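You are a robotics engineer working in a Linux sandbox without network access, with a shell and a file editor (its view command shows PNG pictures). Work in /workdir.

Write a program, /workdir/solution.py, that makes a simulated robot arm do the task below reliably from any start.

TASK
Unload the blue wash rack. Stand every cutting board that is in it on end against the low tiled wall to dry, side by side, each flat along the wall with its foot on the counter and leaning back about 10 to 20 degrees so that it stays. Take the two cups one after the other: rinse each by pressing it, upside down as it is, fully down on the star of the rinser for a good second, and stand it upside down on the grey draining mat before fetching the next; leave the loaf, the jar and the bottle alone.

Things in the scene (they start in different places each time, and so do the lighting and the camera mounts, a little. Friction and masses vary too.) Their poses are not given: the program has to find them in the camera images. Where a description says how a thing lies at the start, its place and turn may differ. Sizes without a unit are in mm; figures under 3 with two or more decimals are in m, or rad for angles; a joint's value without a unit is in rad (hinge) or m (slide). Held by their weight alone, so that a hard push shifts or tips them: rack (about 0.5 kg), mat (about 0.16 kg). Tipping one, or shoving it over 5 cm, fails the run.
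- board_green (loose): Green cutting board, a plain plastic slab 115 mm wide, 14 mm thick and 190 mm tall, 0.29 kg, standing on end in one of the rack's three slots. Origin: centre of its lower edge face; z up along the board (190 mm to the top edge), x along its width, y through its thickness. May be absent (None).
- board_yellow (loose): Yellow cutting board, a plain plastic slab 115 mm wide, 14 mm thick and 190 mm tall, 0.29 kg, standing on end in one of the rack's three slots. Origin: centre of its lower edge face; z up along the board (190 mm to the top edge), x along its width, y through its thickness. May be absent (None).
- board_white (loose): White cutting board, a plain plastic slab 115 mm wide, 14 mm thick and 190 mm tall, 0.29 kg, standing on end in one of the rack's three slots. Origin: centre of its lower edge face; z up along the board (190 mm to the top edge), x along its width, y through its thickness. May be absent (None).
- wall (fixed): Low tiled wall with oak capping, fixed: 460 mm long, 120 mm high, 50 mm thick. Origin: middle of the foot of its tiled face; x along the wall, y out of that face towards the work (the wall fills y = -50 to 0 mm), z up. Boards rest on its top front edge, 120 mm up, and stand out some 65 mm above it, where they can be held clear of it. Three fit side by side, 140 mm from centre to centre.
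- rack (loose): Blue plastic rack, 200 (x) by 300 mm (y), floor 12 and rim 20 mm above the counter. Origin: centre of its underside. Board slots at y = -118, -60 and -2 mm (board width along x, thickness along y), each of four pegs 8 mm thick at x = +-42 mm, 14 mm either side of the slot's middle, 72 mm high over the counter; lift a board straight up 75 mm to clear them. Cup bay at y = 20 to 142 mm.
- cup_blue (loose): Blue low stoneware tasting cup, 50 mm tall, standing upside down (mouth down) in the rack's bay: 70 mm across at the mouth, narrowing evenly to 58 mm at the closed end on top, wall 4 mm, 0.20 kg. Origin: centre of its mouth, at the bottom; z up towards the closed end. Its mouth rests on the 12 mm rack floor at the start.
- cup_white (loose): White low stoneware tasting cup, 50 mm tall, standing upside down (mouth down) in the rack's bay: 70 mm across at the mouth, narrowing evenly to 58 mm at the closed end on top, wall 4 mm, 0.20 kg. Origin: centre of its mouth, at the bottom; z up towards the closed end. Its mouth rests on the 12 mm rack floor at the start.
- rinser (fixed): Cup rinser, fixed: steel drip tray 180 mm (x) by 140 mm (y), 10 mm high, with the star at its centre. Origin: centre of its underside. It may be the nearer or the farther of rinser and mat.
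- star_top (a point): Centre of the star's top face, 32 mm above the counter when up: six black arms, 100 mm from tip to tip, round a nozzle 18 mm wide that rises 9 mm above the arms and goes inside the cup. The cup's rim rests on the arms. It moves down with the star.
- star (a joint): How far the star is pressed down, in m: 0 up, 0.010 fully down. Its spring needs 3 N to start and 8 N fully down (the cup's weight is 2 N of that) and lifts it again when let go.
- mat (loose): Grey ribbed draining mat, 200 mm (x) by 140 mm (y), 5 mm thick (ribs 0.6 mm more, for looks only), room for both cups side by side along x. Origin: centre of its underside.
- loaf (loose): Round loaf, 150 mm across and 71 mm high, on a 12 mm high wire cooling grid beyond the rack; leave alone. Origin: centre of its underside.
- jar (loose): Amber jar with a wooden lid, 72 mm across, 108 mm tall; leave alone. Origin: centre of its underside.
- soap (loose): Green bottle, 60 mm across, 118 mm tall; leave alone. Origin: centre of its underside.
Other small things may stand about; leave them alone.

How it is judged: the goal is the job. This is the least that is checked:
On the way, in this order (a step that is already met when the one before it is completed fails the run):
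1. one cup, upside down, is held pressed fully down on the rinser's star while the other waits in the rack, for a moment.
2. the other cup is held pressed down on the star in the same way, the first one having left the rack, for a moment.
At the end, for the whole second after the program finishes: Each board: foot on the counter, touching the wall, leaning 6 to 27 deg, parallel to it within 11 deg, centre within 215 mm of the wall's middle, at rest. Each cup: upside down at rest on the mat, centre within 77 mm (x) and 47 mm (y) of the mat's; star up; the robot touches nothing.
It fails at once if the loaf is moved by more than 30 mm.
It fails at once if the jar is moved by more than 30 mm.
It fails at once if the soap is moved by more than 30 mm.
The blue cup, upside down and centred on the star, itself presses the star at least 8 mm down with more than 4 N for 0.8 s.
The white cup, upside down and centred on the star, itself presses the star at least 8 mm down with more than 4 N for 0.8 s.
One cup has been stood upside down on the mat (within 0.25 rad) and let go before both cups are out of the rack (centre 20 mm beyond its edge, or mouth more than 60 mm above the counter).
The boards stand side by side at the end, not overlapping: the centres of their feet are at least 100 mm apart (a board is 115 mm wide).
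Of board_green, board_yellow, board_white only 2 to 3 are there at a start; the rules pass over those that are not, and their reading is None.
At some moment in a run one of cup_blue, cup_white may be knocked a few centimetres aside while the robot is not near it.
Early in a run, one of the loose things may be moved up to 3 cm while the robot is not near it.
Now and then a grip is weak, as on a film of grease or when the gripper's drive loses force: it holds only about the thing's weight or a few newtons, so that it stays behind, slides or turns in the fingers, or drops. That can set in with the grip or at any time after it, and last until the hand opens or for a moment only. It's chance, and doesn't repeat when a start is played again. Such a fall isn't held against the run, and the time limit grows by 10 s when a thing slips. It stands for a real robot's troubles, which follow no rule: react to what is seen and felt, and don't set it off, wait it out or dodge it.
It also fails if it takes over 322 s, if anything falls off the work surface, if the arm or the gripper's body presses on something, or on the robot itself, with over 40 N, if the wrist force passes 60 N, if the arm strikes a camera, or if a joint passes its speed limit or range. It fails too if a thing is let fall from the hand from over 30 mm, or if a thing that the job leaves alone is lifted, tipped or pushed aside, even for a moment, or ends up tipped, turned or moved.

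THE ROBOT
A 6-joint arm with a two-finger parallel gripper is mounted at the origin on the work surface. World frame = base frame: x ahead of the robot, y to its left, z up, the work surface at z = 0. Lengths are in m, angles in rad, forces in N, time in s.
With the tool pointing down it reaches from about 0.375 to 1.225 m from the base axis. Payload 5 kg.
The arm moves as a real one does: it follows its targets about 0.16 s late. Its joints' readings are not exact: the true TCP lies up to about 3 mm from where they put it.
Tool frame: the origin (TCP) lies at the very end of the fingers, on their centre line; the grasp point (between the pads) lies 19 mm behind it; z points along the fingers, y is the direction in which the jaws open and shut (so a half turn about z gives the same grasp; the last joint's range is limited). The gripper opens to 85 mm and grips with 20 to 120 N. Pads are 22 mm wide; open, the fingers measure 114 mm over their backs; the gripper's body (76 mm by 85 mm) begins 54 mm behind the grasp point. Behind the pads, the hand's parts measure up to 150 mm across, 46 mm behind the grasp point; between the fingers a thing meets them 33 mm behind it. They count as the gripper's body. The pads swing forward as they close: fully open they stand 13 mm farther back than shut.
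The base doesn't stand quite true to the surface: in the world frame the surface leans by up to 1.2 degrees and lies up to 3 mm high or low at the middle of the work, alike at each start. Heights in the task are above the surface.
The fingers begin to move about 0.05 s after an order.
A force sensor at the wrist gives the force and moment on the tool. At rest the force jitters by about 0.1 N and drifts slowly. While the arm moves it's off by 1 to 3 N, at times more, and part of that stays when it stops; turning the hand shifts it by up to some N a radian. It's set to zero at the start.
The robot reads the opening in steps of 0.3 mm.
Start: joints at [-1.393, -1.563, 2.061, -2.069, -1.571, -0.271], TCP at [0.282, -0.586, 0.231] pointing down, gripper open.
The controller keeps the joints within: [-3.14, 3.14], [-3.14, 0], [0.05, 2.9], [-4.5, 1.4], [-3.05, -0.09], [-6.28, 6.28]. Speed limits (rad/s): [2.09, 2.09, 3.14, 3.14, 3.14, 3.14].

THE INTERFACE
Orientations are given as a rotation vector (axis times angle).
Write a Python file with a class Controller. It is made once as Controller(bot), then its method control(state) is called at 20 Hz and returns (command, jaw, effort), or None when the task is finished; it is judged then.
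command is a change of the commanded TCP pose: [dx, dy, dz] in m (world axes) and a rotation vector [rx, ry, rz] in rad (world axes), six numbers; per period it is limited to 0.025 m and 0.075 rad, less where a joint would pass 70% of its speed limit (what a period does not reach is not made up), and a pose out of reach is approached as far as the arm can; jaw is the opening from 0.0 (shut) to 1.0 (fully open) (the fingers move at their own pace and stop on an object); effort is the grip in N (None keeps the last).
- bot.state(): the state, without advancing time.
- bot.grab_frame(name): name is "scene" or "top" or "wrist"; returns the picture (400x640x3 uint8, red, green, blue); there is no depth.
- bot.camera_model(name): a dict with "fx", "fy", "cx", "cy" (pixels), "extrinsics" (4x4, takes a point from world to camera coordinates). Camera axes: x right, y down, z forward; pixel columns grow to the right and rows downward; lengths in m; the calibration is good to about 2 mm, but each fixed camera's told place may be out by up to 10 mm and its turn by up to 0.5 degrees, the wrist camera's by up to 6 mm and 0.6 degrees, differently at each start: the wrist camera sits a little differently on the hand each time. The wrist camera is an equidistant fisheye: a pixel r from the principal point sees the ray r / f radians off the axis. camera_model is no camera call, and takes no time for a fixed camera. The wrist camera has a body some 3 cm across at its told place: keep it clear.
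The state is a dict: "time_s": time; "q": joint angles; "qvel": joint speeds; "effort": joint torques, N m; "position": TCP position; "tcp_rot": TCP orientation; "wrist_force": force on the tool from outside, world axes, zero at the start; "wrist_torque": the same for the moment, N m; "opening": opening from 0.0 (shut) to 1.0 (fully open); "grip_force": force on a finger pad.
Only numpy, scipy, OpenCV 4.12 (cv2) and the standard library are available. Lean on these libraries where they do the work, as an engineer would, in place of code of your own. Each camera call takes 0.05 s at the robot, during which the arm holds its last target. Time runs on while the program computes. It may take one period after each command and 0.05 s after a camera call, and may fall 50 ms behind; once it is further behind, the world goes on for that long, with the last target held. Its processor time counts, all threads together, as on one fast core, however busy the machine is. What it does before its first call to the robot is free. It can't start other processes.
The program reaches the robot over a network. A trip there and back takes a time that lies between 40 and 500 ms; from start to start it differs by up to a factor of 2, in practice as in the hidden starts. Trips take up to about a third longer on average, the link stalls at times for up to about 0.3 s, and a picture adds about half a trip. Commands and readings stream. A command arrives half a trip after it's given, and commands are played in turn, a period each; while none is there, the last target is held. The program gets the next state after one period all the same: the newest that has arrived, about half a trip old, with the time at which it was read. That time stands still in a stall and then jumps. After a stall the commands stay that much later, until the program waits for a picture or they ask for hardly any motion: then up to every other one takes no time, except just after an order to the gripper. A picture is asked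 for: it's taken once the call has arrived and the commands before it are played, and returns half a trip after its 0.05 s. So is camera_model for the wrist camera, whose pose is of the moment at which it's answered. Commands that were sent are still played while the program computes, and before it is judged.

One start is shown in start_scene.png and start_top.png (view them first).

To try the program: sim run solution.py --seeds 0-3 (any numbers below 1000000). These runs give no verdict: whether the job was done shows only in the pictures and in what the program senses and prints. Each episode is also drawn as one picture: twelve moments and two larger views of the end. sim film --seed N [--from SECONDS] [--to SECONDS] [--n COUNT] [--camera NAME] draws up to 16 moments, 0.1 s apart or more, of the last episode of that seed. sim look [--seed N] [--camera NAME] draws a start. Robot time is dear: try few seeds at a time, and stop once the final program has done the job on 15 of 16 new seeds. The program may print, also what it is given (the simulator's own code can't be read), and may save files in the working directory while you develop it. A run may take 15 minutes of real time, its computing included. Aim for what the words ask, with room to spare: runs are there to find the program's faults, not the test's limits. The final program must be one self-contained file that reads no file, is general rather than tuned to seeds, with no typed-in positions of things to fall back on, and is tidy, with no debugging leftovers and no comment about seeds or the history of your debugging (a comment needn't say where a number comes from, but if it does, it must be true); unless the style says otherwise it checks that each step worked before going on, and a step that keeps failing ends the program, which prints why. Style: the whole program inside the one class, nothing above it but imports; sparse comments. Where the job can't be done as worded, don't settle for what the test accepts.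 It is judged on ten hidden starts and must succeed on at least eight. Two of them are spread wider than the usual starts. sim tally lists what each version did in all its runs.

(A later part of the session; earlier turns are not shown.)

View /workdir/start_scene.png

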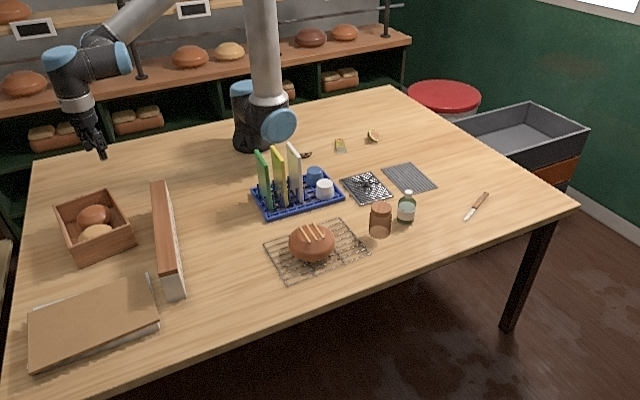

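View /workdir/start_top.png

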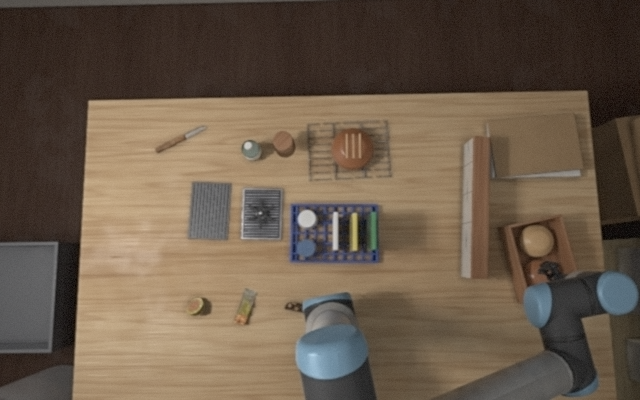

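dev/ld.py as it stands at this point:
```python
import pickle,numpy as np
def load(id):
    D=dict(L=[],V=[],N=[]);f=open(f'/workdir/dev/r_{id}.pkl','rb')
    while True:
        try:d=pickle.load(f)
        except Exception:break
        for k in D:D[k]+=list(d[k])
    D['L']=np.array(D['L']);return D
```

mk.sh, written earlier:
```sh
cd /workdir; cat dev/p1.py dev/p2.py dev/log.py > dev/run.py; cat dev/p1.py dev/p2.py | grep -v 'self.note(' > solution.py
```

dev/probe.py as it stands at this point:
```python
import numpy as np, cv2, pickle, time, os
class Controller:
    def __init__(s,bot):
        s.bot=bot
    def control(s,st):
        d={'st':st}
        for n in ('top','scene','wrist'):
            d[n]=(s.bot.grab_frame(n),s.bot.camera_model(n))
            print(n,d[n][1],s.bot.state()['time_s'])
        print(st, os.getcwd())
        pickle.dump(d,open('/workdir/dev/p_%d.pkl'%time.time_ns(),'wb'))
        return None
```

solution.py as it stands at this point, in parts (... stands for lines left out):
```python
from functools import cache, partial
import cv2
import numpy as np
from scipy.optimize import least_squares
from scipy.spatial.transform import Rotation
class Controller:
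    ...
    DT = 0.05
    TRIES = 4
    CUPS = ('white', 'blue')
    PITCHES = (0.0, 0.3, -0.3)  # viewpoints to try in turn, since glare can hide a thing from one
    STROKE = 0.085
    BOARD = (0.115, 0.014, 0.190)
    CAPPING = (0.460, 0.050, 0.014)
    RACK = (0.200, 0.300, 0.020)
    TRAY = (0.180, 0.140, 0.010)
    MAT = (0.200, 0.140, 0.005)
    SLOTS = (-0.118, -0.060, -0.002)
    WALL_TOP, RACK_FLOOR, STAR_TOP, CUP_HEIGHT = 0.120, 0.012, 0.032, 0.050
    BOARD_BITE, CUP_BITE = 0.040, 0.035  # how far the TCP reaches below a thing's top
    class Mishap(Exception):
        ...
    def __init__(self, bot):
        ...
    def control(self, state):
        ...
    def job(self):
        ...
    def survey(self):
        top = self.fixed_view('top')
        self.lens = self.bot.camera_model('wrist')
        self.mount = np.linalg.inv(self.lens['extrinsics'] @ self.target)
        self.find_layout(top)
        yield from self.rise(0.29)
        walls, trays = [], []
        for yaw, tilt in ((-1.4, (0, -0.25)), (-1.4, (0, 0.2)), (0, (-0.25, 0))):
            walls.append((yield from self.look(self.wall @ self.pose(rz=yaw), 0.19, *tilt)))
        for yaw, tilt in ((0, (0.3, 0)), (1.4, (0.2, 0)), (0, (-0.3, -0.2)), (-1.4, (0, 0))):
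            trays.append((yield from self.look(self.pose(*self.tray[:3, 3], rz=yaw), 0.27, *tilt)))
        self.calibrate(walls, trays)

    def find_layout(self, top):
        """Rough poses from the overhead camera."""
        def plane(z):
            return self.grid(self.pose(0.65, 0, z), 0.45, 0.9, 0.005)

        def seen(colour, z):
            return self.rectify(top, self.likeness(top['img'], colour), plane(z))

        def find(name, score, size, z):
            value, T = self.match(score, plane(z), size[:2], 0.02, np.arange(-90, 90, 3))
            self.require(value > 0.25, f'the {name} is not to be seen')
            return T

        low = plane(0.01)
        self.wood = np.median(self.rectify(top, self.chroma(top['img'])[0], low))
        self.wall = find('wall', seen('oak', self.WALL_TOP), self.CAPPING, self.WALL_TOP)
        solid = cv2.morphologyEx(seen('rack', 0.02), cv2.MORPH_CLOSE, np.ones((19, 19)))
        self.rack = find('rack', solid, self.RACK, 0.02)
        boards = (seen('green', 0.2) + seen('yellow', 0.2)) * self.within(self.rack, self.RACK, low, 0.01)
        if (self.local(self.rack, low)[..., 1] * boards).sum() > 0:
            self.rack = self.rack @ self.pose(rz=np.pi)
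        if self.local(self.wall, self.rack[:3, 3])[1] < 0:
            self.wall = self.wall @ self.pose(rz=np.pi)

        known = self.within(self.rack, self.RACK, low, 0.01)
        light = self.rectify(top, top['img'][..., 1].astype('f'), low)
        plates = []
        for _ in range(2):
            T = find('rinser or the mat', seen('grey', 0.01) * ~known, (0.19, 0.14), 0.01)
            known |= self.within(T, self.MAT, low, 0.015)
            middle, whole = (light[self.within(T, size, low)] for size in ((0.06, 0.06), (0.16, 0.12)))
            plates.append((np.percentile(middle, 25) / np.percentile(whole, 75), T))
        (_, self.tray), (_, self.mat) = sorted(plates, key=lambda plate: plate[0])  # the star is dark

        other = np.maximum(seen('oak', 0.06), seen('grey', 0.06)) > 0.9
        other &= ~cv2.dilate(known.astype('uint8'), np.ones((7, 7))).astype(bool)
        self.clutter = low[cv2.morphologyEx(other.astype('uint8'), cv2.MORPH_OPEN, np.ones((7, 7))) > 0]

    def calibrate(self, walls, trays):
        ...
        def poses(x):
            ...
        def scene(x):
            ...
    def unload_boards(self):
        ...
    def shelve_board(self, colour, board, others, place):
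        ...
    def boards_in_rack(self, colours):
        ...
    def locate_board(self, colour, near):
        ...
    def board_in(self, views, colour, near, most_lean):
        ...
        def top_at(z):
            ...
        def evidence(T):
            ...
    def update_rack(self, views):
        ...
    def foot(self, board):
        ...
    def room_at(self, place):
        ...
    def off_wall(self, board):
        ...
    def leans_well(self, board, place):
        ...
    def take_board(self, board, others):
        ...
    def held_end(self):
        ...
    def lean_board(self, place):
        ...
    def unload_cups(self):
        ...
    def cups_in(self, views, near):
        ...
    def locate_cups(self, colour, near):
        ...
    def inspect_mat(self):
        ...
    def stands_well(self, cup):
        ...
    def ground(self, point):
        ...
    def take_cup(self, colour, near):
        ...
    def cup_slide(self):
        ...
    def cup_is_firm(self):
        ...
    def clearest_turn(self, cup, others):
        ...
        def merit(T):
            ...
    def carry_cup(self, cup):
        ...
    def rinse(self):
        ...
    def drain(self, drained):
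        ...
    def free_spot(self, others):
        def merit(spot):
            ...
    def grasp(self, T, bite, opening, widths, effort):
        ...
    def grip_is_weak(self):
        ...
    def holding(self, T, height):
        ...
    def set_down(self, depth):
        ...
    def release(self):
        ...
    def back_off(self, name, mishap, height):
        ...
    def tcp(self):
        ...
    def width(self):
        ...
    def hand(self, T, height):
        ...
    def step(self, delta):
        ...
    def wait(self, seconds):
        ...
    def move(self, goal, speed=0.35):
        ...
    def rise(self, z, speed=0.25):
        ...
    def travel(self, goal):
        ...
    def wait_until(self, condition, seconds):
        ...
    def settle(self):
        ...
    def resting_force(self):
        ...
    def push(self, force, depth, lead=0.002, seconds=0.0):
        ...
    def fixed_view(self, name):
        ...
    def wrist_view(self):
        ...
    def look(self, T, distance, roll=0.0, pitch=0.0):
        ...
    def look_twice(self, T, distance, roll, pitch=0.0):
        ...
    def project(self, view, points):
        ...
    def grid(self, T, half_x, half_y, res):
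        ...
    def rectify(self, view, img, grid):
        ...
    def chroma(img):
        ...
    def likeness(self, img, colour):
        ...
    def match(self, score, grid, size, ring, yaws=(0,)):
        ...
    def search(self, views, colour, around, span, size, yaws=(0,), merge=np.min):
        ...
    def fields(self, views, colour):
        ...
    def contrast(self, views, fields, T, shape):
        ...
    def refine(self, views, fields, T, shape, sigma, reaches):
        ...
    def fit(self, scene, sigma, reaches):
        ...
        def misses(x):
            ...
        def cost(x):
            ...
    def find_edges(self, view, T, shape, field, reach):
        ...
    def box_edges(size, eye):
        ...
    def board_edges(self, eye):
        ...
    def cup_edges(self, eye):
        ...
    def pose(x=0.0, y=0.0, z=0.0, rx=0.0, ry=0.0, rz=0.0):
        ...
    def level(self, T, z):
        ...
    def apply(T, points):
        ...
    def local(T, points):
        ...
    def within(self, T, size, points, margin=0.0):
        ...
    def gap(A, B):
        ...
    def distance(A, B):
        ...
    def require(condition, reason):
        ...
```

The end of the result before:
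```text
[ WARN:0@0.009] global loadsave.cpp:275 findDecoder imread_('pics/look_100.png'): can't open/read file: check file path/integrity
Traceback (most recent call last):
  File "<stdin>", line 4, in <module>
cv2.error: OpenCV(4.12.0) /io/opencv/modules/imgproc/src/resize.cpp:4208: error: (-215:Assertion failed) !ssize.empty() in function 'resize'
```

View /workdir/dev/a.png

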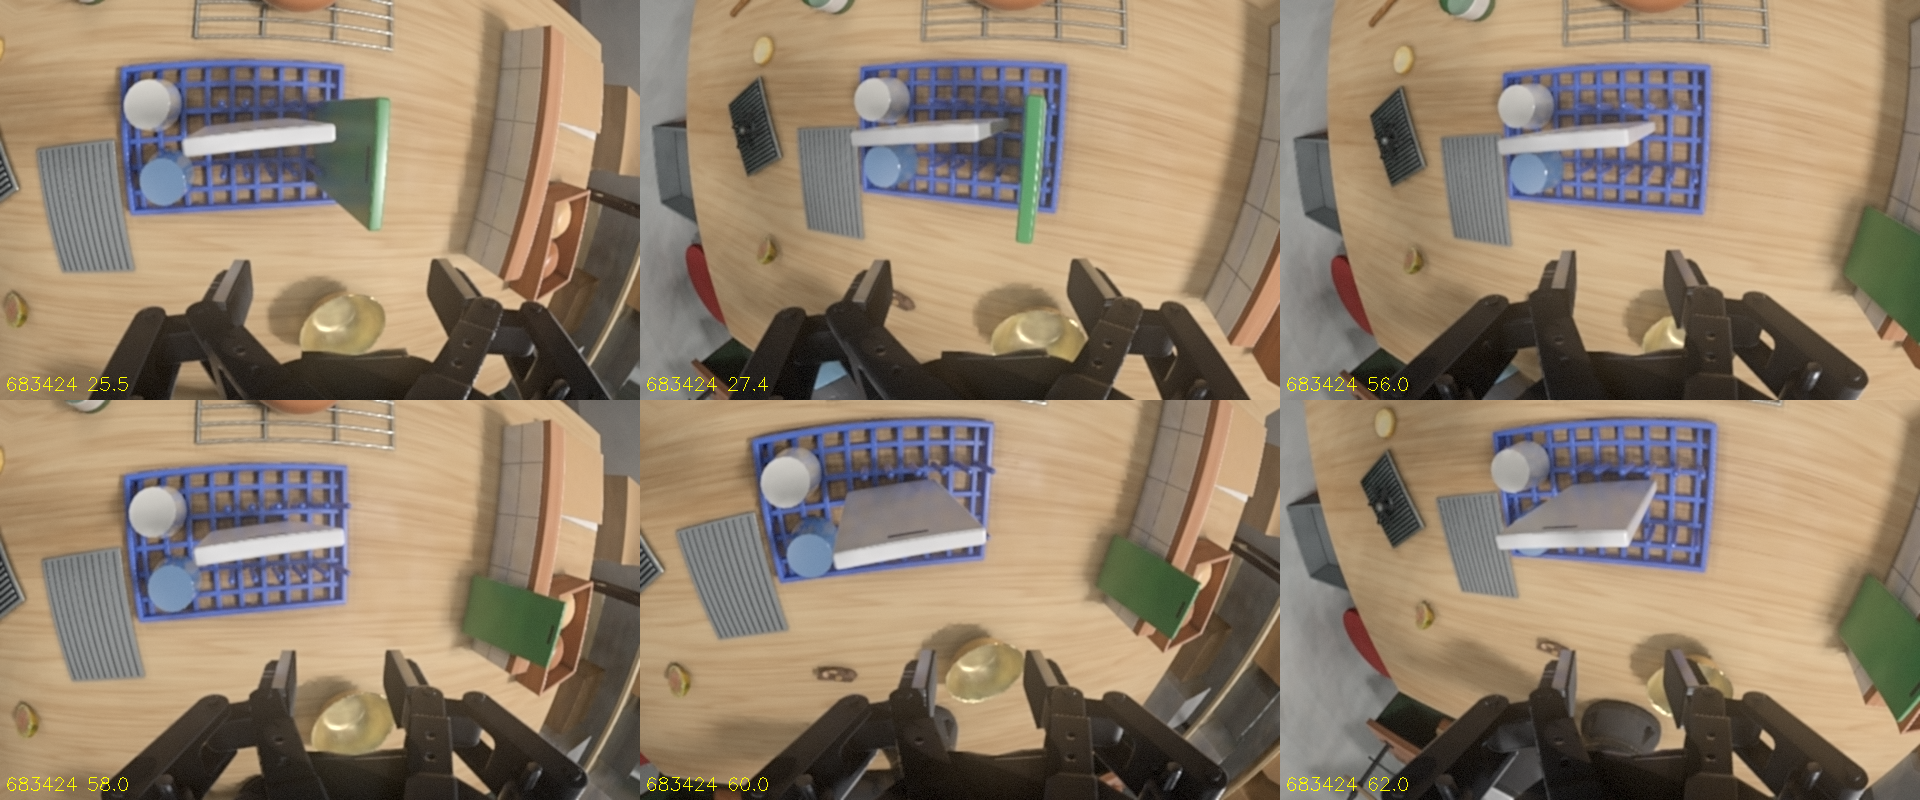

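```bash
cd /workdir; python3 - <<'E'
import cv2,numpy as np,glob,os
fs=sorted(glob.glob('pics/look_*'),key=os.path.getmtime)[-60:];print(len(fs),fs[:2],cv2.imread(fs[-1]).shape)
ims=[]
for i,f in enumerate(fs):
    im=cv2.resize(cv2.imread(f),(640,400))[110:310,150:500].copy();cv2.putText(im,str(i+100),(2,195),0,.5,(0,0,0));ims.append(im)
cv2.imwrite('dev/a.png',np.vstack([np.hstack(ims[i:i+6]) for i in range(0,60,6)]))
E
```

View /workdir/dev/a.png

```text
60 ['pics/look_3.png', 'pics/look_4.png'] (400, 640, 3)
```

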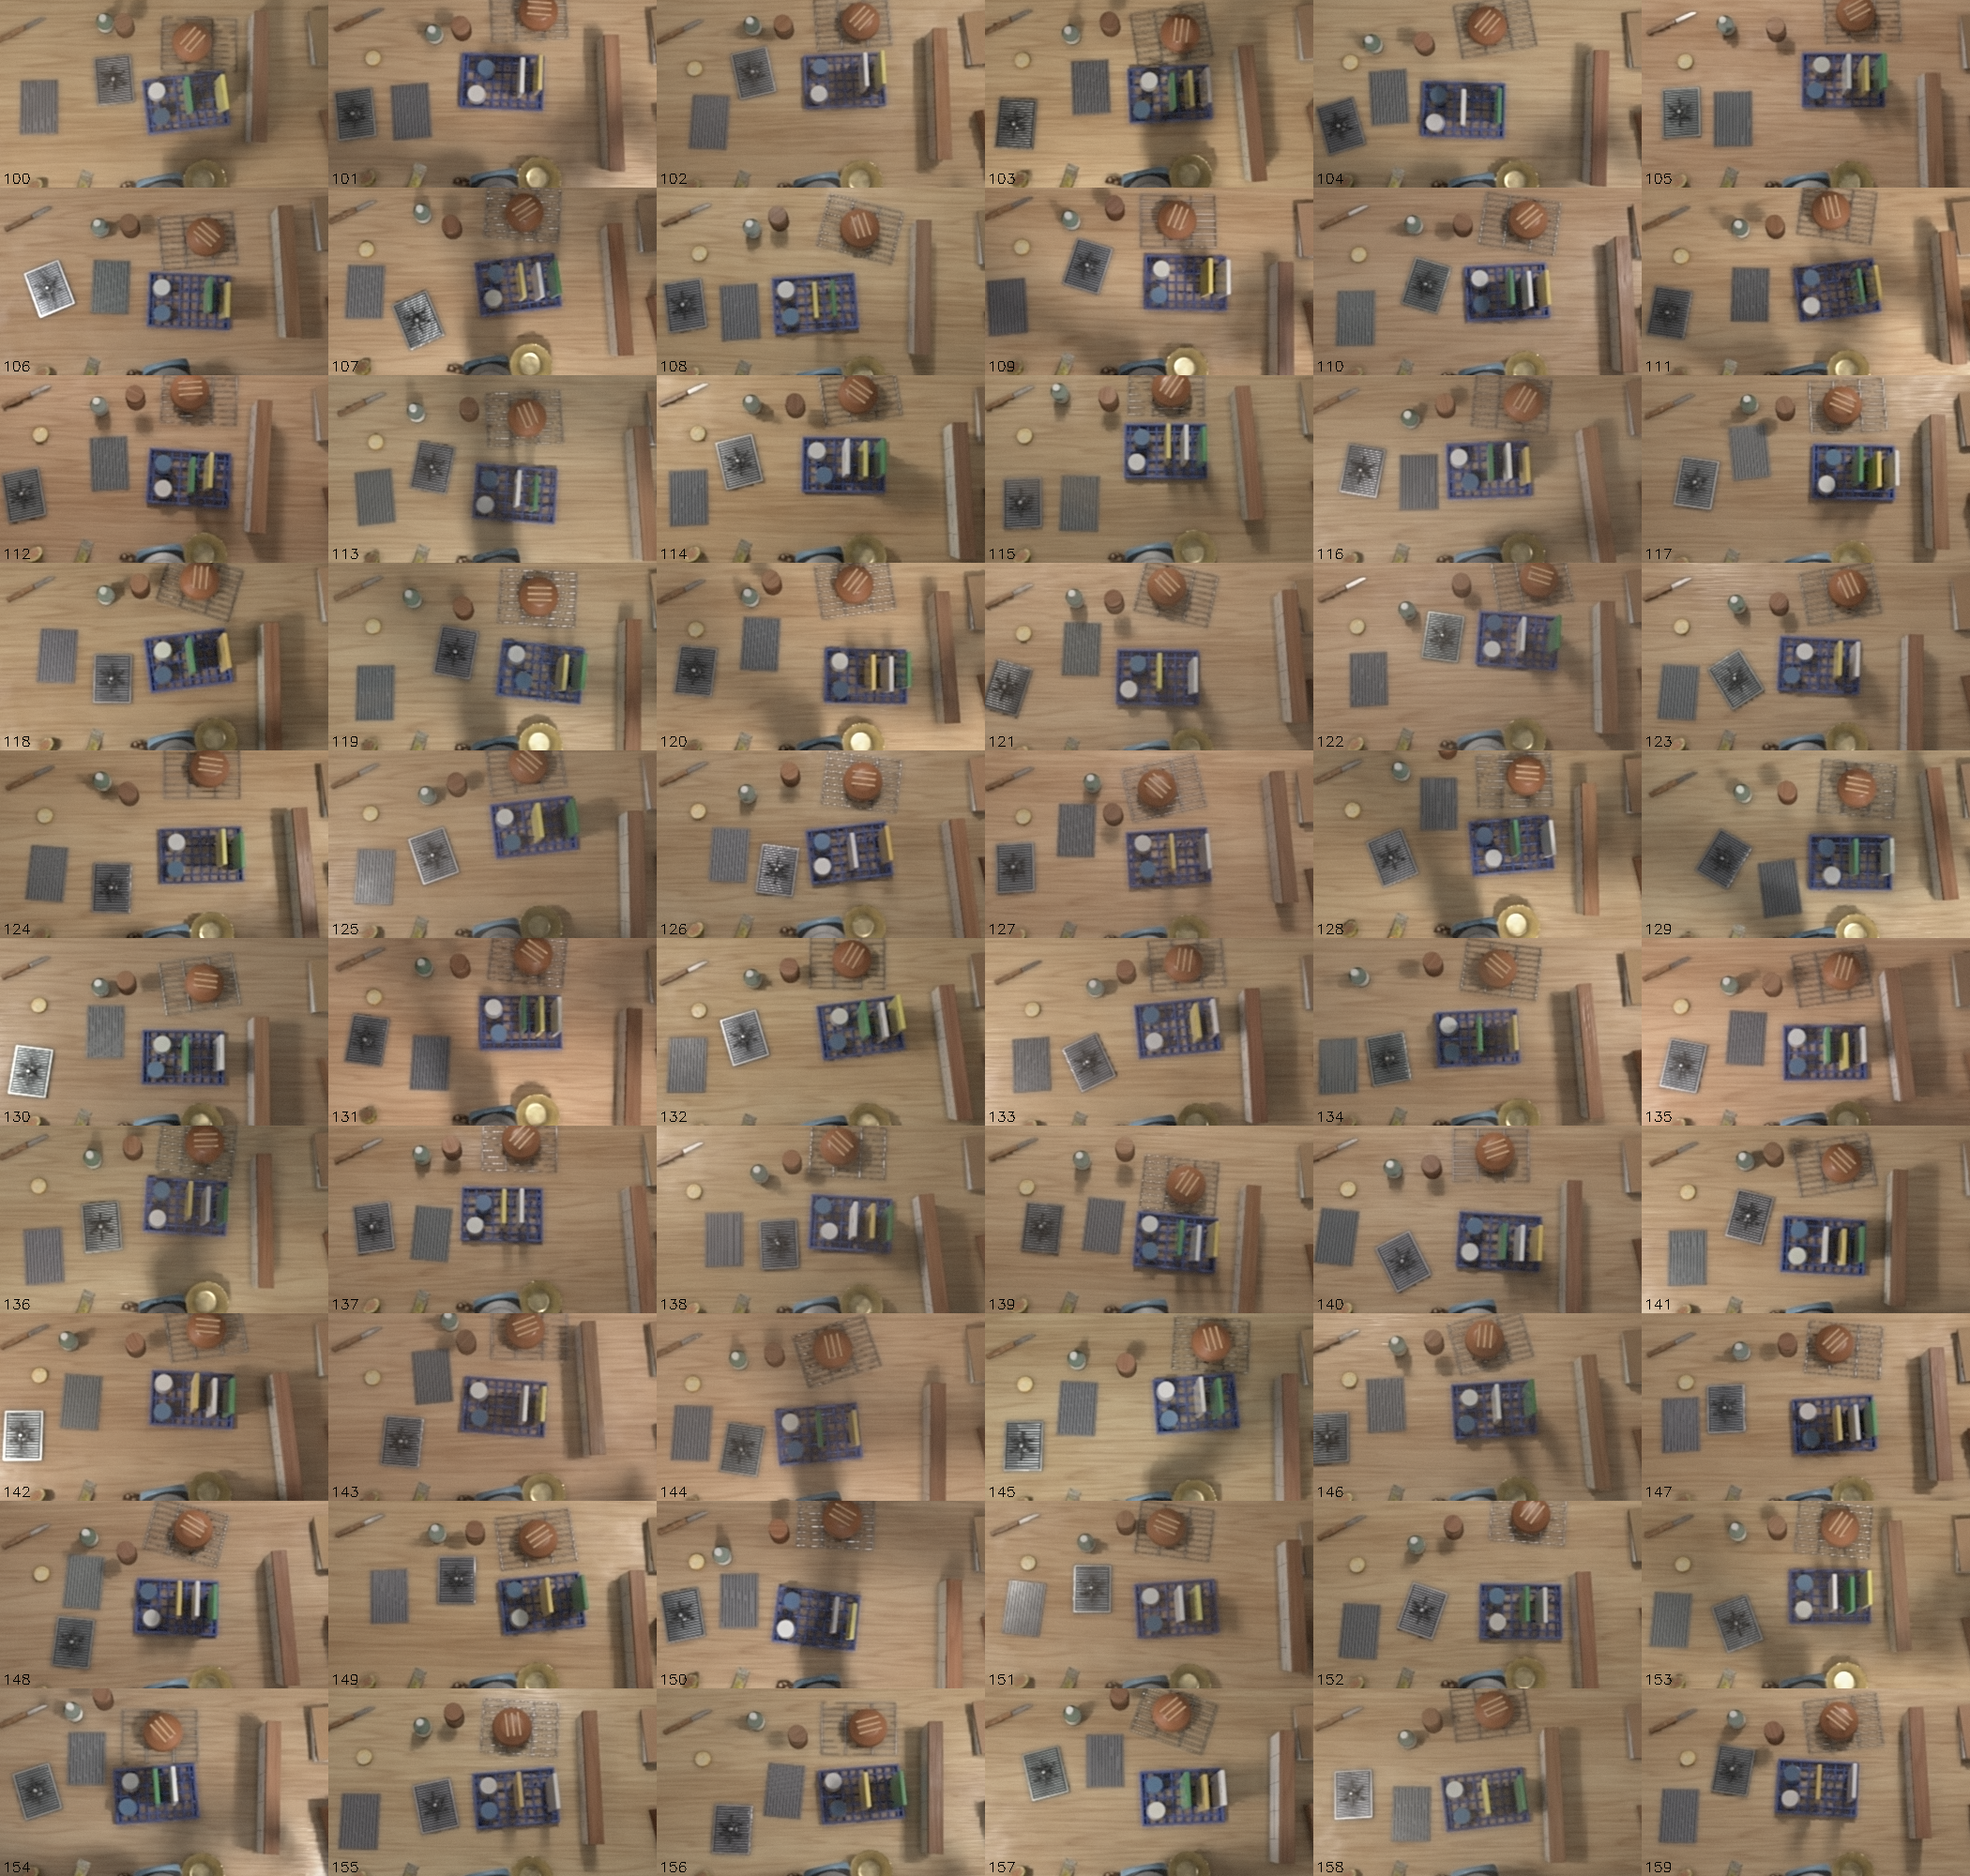

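```bash
cd /workdir; for i in 143 135 156; do sim look --seed $i --camera scene; done; cat > dev/t5.py <<'E'
import sys;sys.path.insert(0,'/workdir')
from solution import *
import pickle,glob
from ld import load
np.set_printoptions(precision=2,suppress=True,linewidth=200)
m=pickle.load(open(sorted(glob.glob('dev/p_*'))[9],'rb'))['top'][1];R=[];ims=[]
for i in range(60):
    im=cv2.imread(f'pics/look_{i+3}.png');c=Controller(None);vals=[]
    c.match=lambda *a:(lambda r:(vals.append(r[0]),r)[1])(Controller.match(c,*a))
    v=dict(img=im[...,::-1].copy(),E=m['extrinsics'],model=m,fisheye=False)
    t=[np.median(x[120:330,100:560]) for x in c.chroma(v['img'])]
    c.find_layout(v)
    R.append(vals+t+[c.rack[0,0],c.wall[0,0]])
    for T,col in((c.wall,(0,0,255)),(c.rack,(0,255,255)),(c.mat,(0,255,0)),(c.tray,(255,0,255))): cv2.circle(im,tuple(c.project(v,T[:3,3]).astype(int)),14,col,3)
    ims.append(cv2.resize(im[110:310,150:520],None,fx=.5,fy=.5,interpolation=cv2.INTER_AREA))
print(np.percentile(R,[0,5,50,100],axis=0))
top=np.hstack([cv2.imread(f'pics/look_{i}.png')[130:330,140:380].repeat(2,0).repeat(2,1) for i in (63,64,65)]+[cv2.resize(cv2.imread('pics/look_46.png')[100:200,360:462],(410,400))])
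cv2.imwrite('dev/a.png',np.vstack([top]+[np.hstack(ims[i:i+10]) for i in range(0,60,10)]))
for f in glob.glob('dev/r_*'):
    V=load(f[6:12])['V'];print(np.array([np.median(x[120:330,100:560]) for x in c.chroma(V[0]['img'])]+[np.median(x) for x in c.chroma(np.vstack([v['img'][:238] for v in V[1:8]]))]),end=' ')
E
python3 dev/t5.py
```

View /workdir/dev/a.png

```text
picture: /workdir/pics/look_63.png
picture: /workdir/pics/look_64.png
picture: /workdir/pics/look_65.png
Traceback (most recent call last):
  File "/workdir/dev/t5.py", line 12, in <module>
    c.find_layout(v)
    ~~~~~~~~~~~~~^^^
  File "/workdir/solution.py", line 90, in find_layout
    self.rack = find('rack', solid, self.RACK, 0.02)
                ~~~~^^^^^^^^^^^^^^^^^^^^^^^^^^^^^^^^
  File "/workdir/solution.py", line 83, in find
    self.require(value > 0.25, f'the {name} is not to be seen')
    ~~~~~~~~~~~~^^^^^^^^^^^^^^^^^^^^^^^^^^^^^^^^^^^^^^^^^^^^^^^
  File "/workdir/solution.py", line 730, in require
    raise RuntimeError(reason)
RuntimeError: the rack is not to be seen
```

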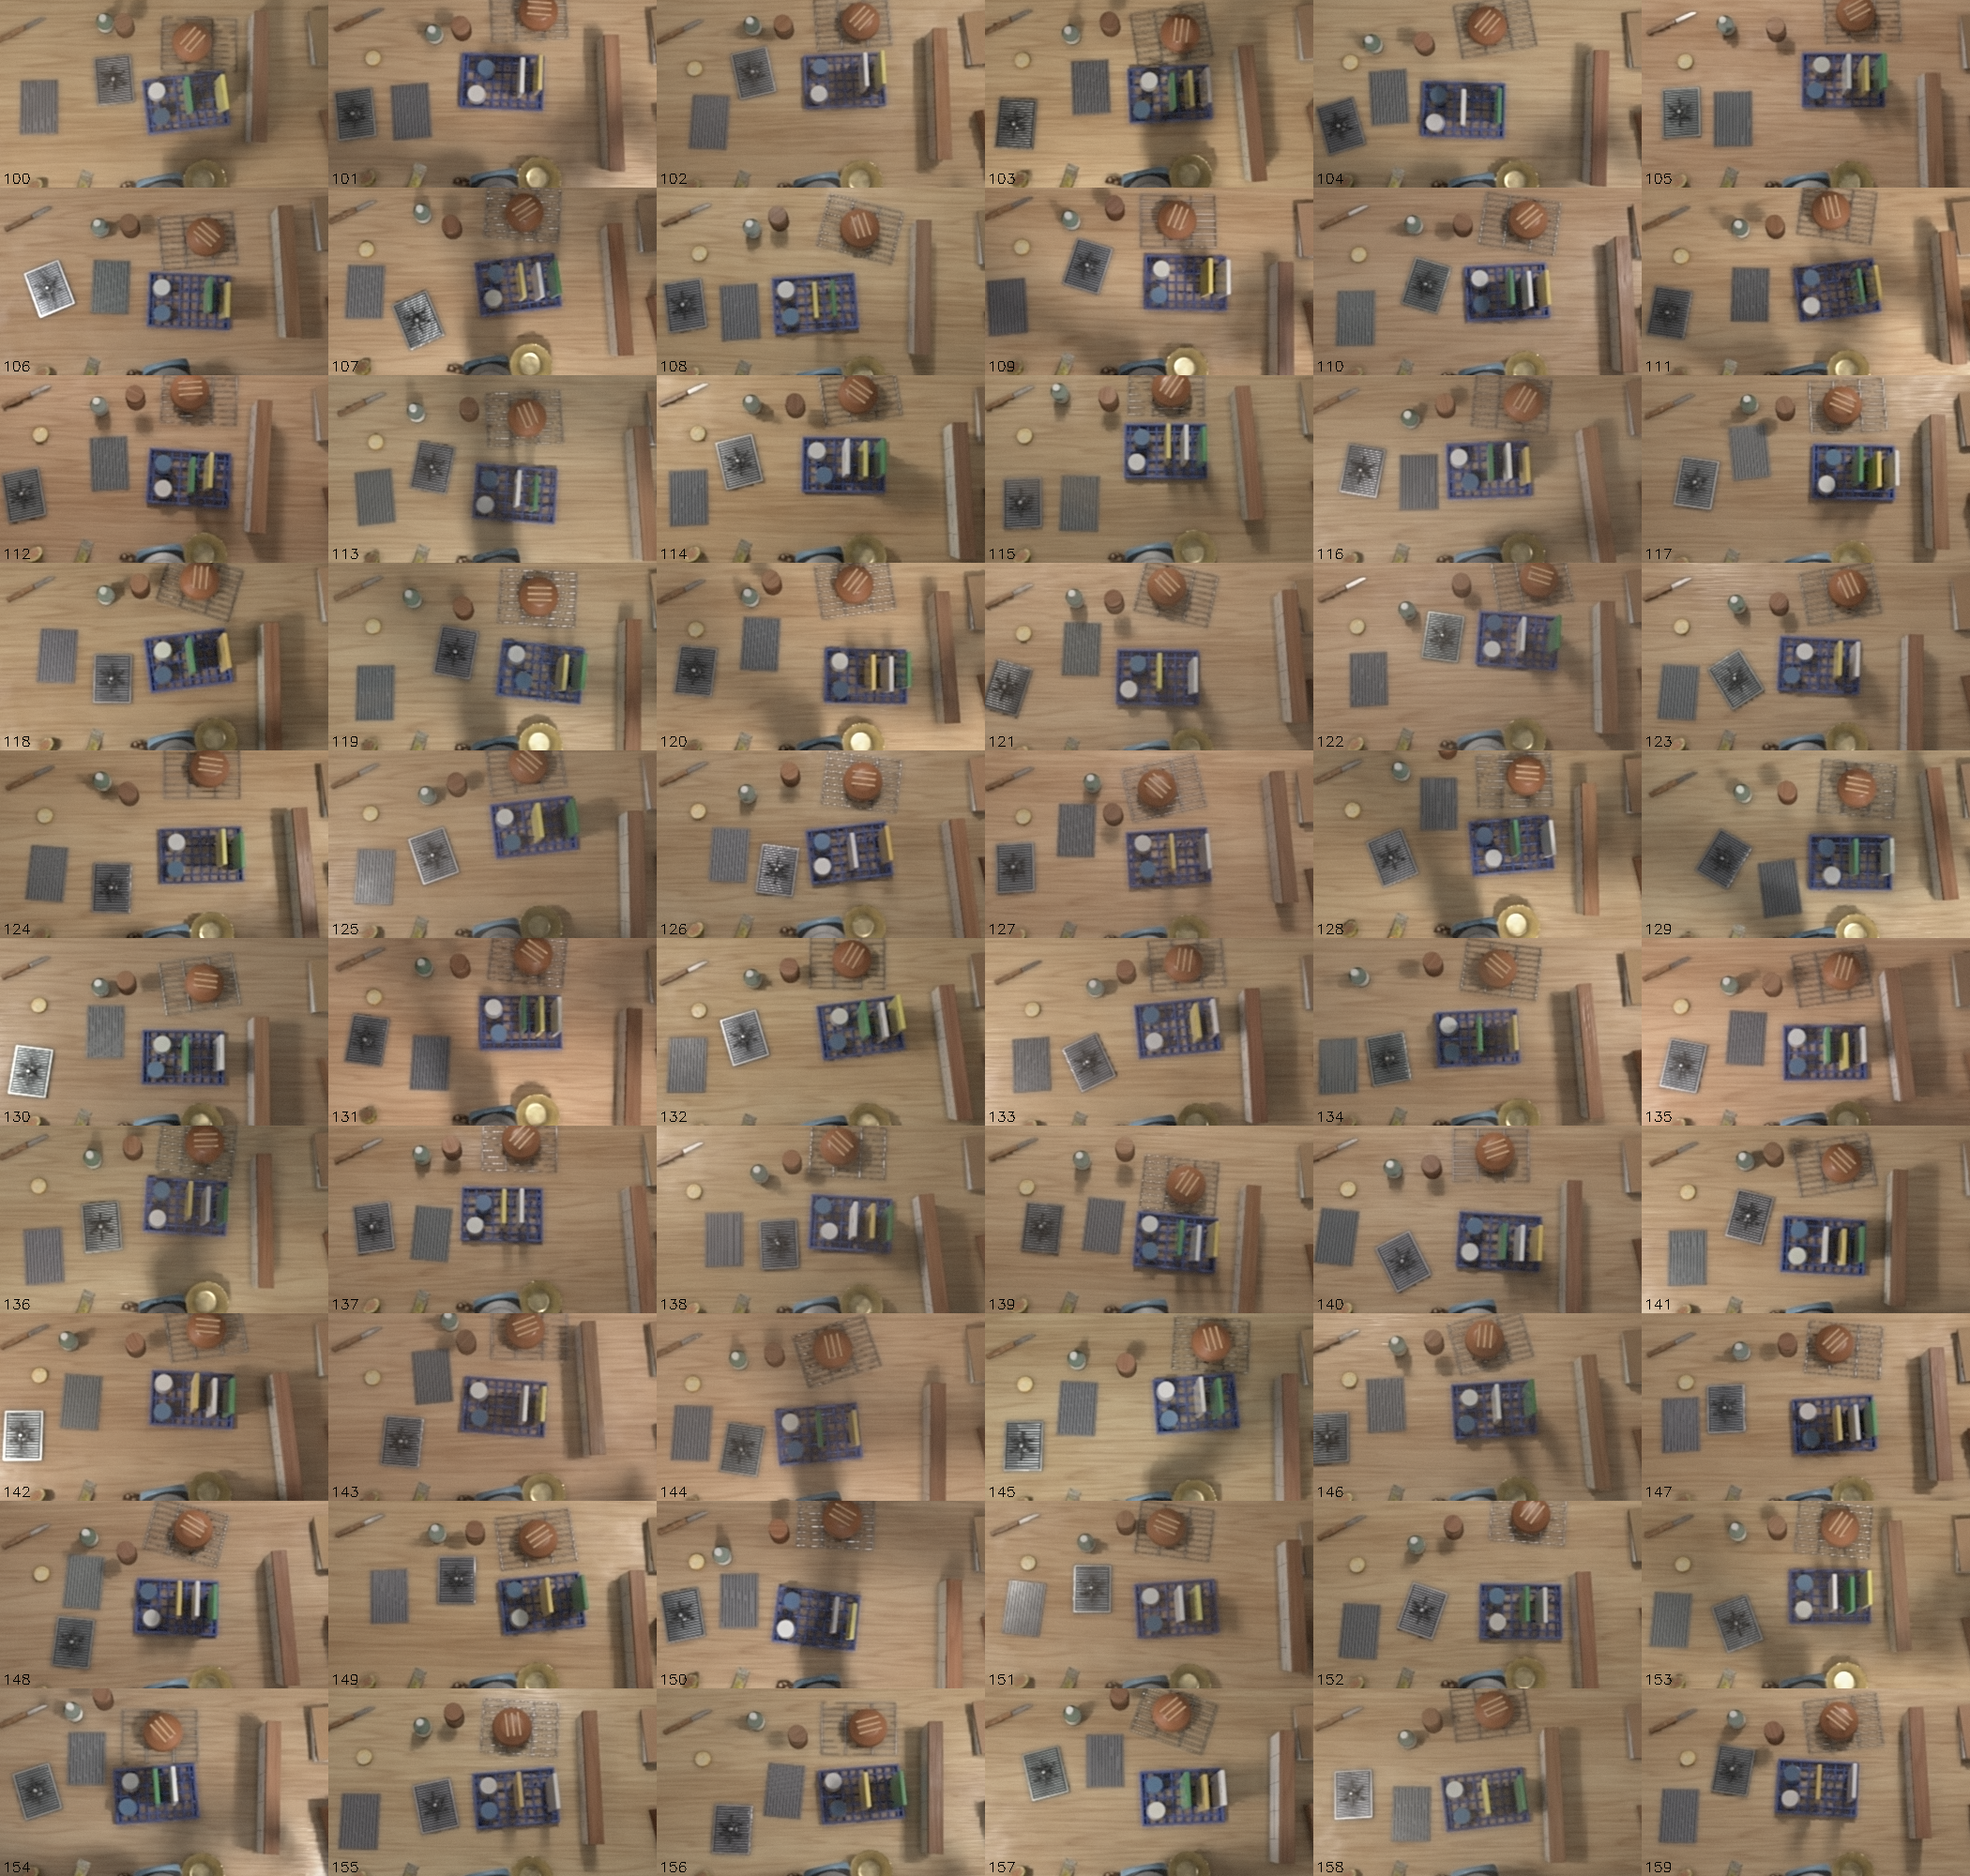

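```bash
cd /workdir; python3 - <<'E'
s=open('dev/p1.py').read()
def sub(a,b):
    global s
    assert a in s,a
    s=s.replace(a,b)
sub('''        self.wood = np.median(self.rectify(top, self.chroma(top['img'])[0], low))
''','''        red, blue = (self.rectify(top, tint, low) for tint in self.chroma(top['img']))
        self.wood = np.median(red)
''')
sub('''        solid = cv2.morphologyEx(seen('rack', 0.02), cv2.MORPH_CLOSE, np.ones((19, 19)))
''','''        solid = cv2.morphologyEx(np.clip((blue - 0.02) / 0.1, 0, 2), cv2.MORPH_CLOSE, np.ones((19, 19)))
''')
sub("find('rack', solid,","find('rack', (solid + seen('grey', 0.01)) / 2,")
open('dev/p1.py','w').write(s)
E
sh dev/mk.sh; python3 dev/t5.py
```

View /workdir/dev/a.png

```text
[[ 0.32  0.7   0.77  0.73  0.14 -0.26 -1.   -1.  ]
 [ 0.41  0.84  0.8   0.75  0.14 -0.25  0.89  0.99]
 [ 0.74  1.05  0.86  0.83  0.17 -0.23  1.    1.  ]
 [ 0.84  1.28  0.89  0.86  0.21 -0.2   1.    1.  ]]
[ 0.17 -0.24  0.18 -0.24] [ 0.2  -0.23  0.21 -0.23] [ 0.18 -0.23  0.19 -0.23] [ 0.14 -0.22  0.16 -0.24] [ 0.16 -0.25  0.17 -0.26] [ 0.17 -0.22  0.18 -0.22] [ 0.16 -0.21  0.18 -0.22] [ 0.2  -0.26  0.2  -0.24] [ 0.19 -0.24  0.19 -0.25] [ 0.16 -0.23  0.17 -0.23] [ 0.16 -0.22  0.16 -0.23] [ 0.16 -0.23  0.18 -0.25] [ 0.19 -0.24  0.19 -0.22] [ 0.19 -0.24  0.2  -0.27] [ 0.18 -0.22  0.19 -0.22]
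```

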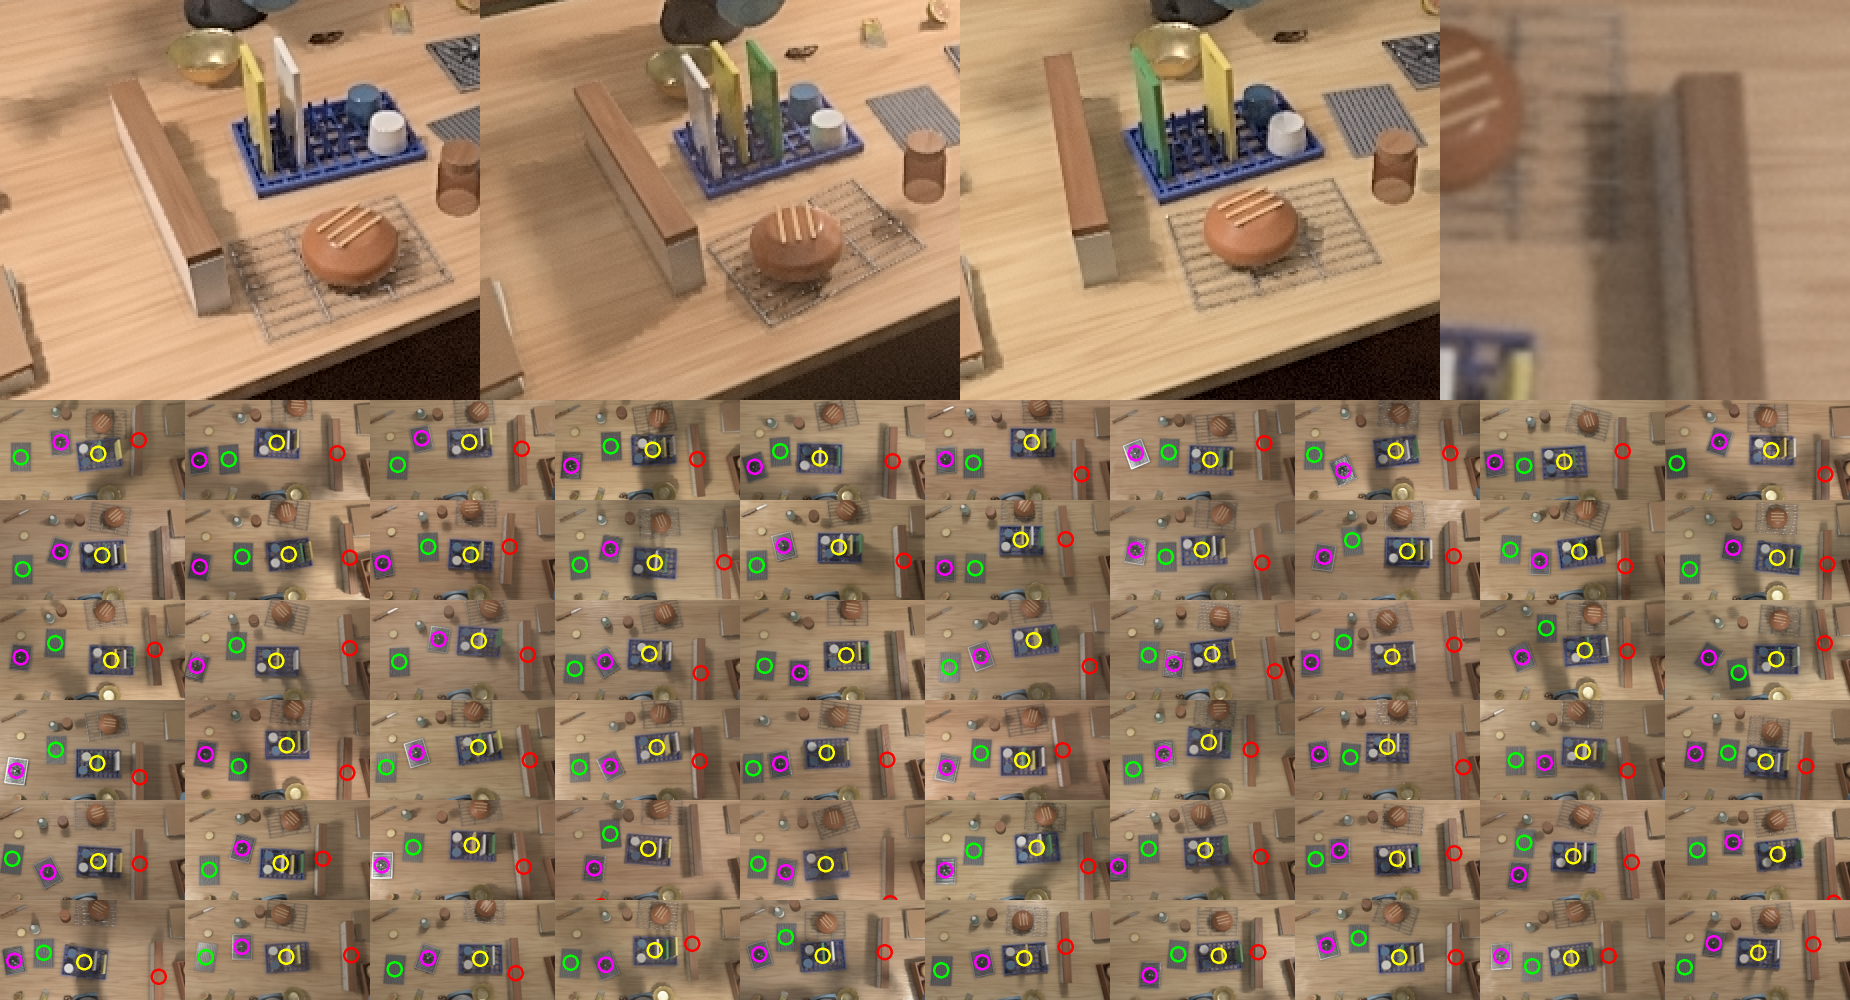

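```bash
cd /workdir; sed -i "s/('top','scene','wrist')/('top','scene')/; /print/d" dev/probe.py; for s in 110 124 143-144 149 113 122 127 135-136 138 150-151 158; do sim run dev/probe.py --seeds $s >/dev/null; done;  sim run dev/probe.py --seeds 200-229 >/dev/null
python3 - <<'E'
s=open('dev/p1.py').read()
def sub(a,b):
    global s
    assert a in s,a
    s=s.replace(a,b)
sub("self.find_layout(top)","self.find_layout(top, scene)")
sub("top = self.fixed_view('top')","top, scene = self.fixed_view('top'), self.fixed_view('scene')")
sub('''def find_layout(self, top):
        """Rough poses from the overhead camera."""''','''def find_layout(self, top, scene):
        """Rough poses from the fixed cameras."""''')
sub('''        low = plane(0.01)
''','''        def redder(view):
            red = self.rectify(view, self.chroma(view['img'])[0], plane(self.WALL_TOP))
            red = np.clip(red * 500, 0, 255).astype('uint8')
            return np.clip((red.astype('f') - cv2.medianBlur(red, 41)) / 40, -0.5, 1)

        low = plane(0.01)
''')
sub("seen('oak', self.WALL_TOP), self.CAPPING","(redder(top) + redder(scene)) / 2, self.CAPPING")
sub('''        boards = (seen('green', 0.2) + seen('yellow', 0.2)) * self.within(self.rack, self.RACK, low, 0.01)
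''','''        boards = (seen('green', 0.2) + seen('yellow', 0.2)) * self.within(self.rack, (0.1, 0.26), low)
''')
open('dev/p1.py','w').write(s)
E
cat > dev/t5.py <<'E'
import sys;sys.path.insert(0,'/workdir')
from solution import *
import pickle,glob
np.set_printoptions(precision=2,suppress=True,linewidth=200)
R=[];ims=[]
for i,f in enumerate(sorted(glob.glob('dev/p_*'))):
    d=pickle.load(open(f,'rb'));c=Controller(None);vals=[]
    def match(score,grid,*a):
        r=Controller.match(c,score,grid,*a);vals.append(r[0])
        if len(vals)==1: vals.append(Controller.match(c,score*~c.within(r[1],(.5,.14),grid),grid,*a)[0])
        return r
    c.match=match
    v,s=[dict(img=d[n][0],E=d[n][1]['extrinsics'],model=d[n][1],fisheye=False) for n in('top','scene')];im=v['img'][...,::-1].copy()
    c.find_layout(v,s)
    R.append(vals+[c.rack[0,0],c.wall[0,0],vals[0]-vals[1]])
    if R[-1][-1]<.15 or c.rack[0,0]<0: print(i,np.array(R[-1]))
    for T,col in((c.wall,(0,0,255)),(c.rack,(0,255,255)),(c.mat,(0,255,0)),(c.tray,(255,0,255))): cv2.circle(im,tuple(c.project(v,T[:3,3]).astype(int)),14,col,3)
    ims.append(cv2.resize(im[110:310,150:520],None,fx=.5,fy=.5,interpolation=cv2.INTER_AREA))
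print(np.percentile(R,[0,5,50,100],axis=0))
while len(ims)%10: ims.append(ims[0]*0)
cv2.imwrite('dev/a.png',np.vstack([np.hstack(ims[i:i+10]) for i in range(0,len(ims),10)]))
E
sh dev/mk.sh; python3 dev/t5.py
```

View /workdir/dev/a.png

```text
2 [0.56 0.43 1.17 0.88 0.85 1.   1.   0.14]
3 [ 0.33  0.32  1.2   0.86  0.84  0.99 -1.    0.  ]
19 [ 0.81  0.34  1.02  0.87  0.83 -1.    1.    0.47]
[[ 0.33  0.3   0.71  0.77  0.7  -1.   -1.    0.  ]
 [ 0.55  0.31  0.74  0.79  0.74  0.99  0.99  0.19]
 [ 0.8   0.36  1.09  0.86  0.84  1.    1.    0.4 ]
 [ 1.04  0.49  1.29  0.89  0.87  1.    1.    0.71]]
```

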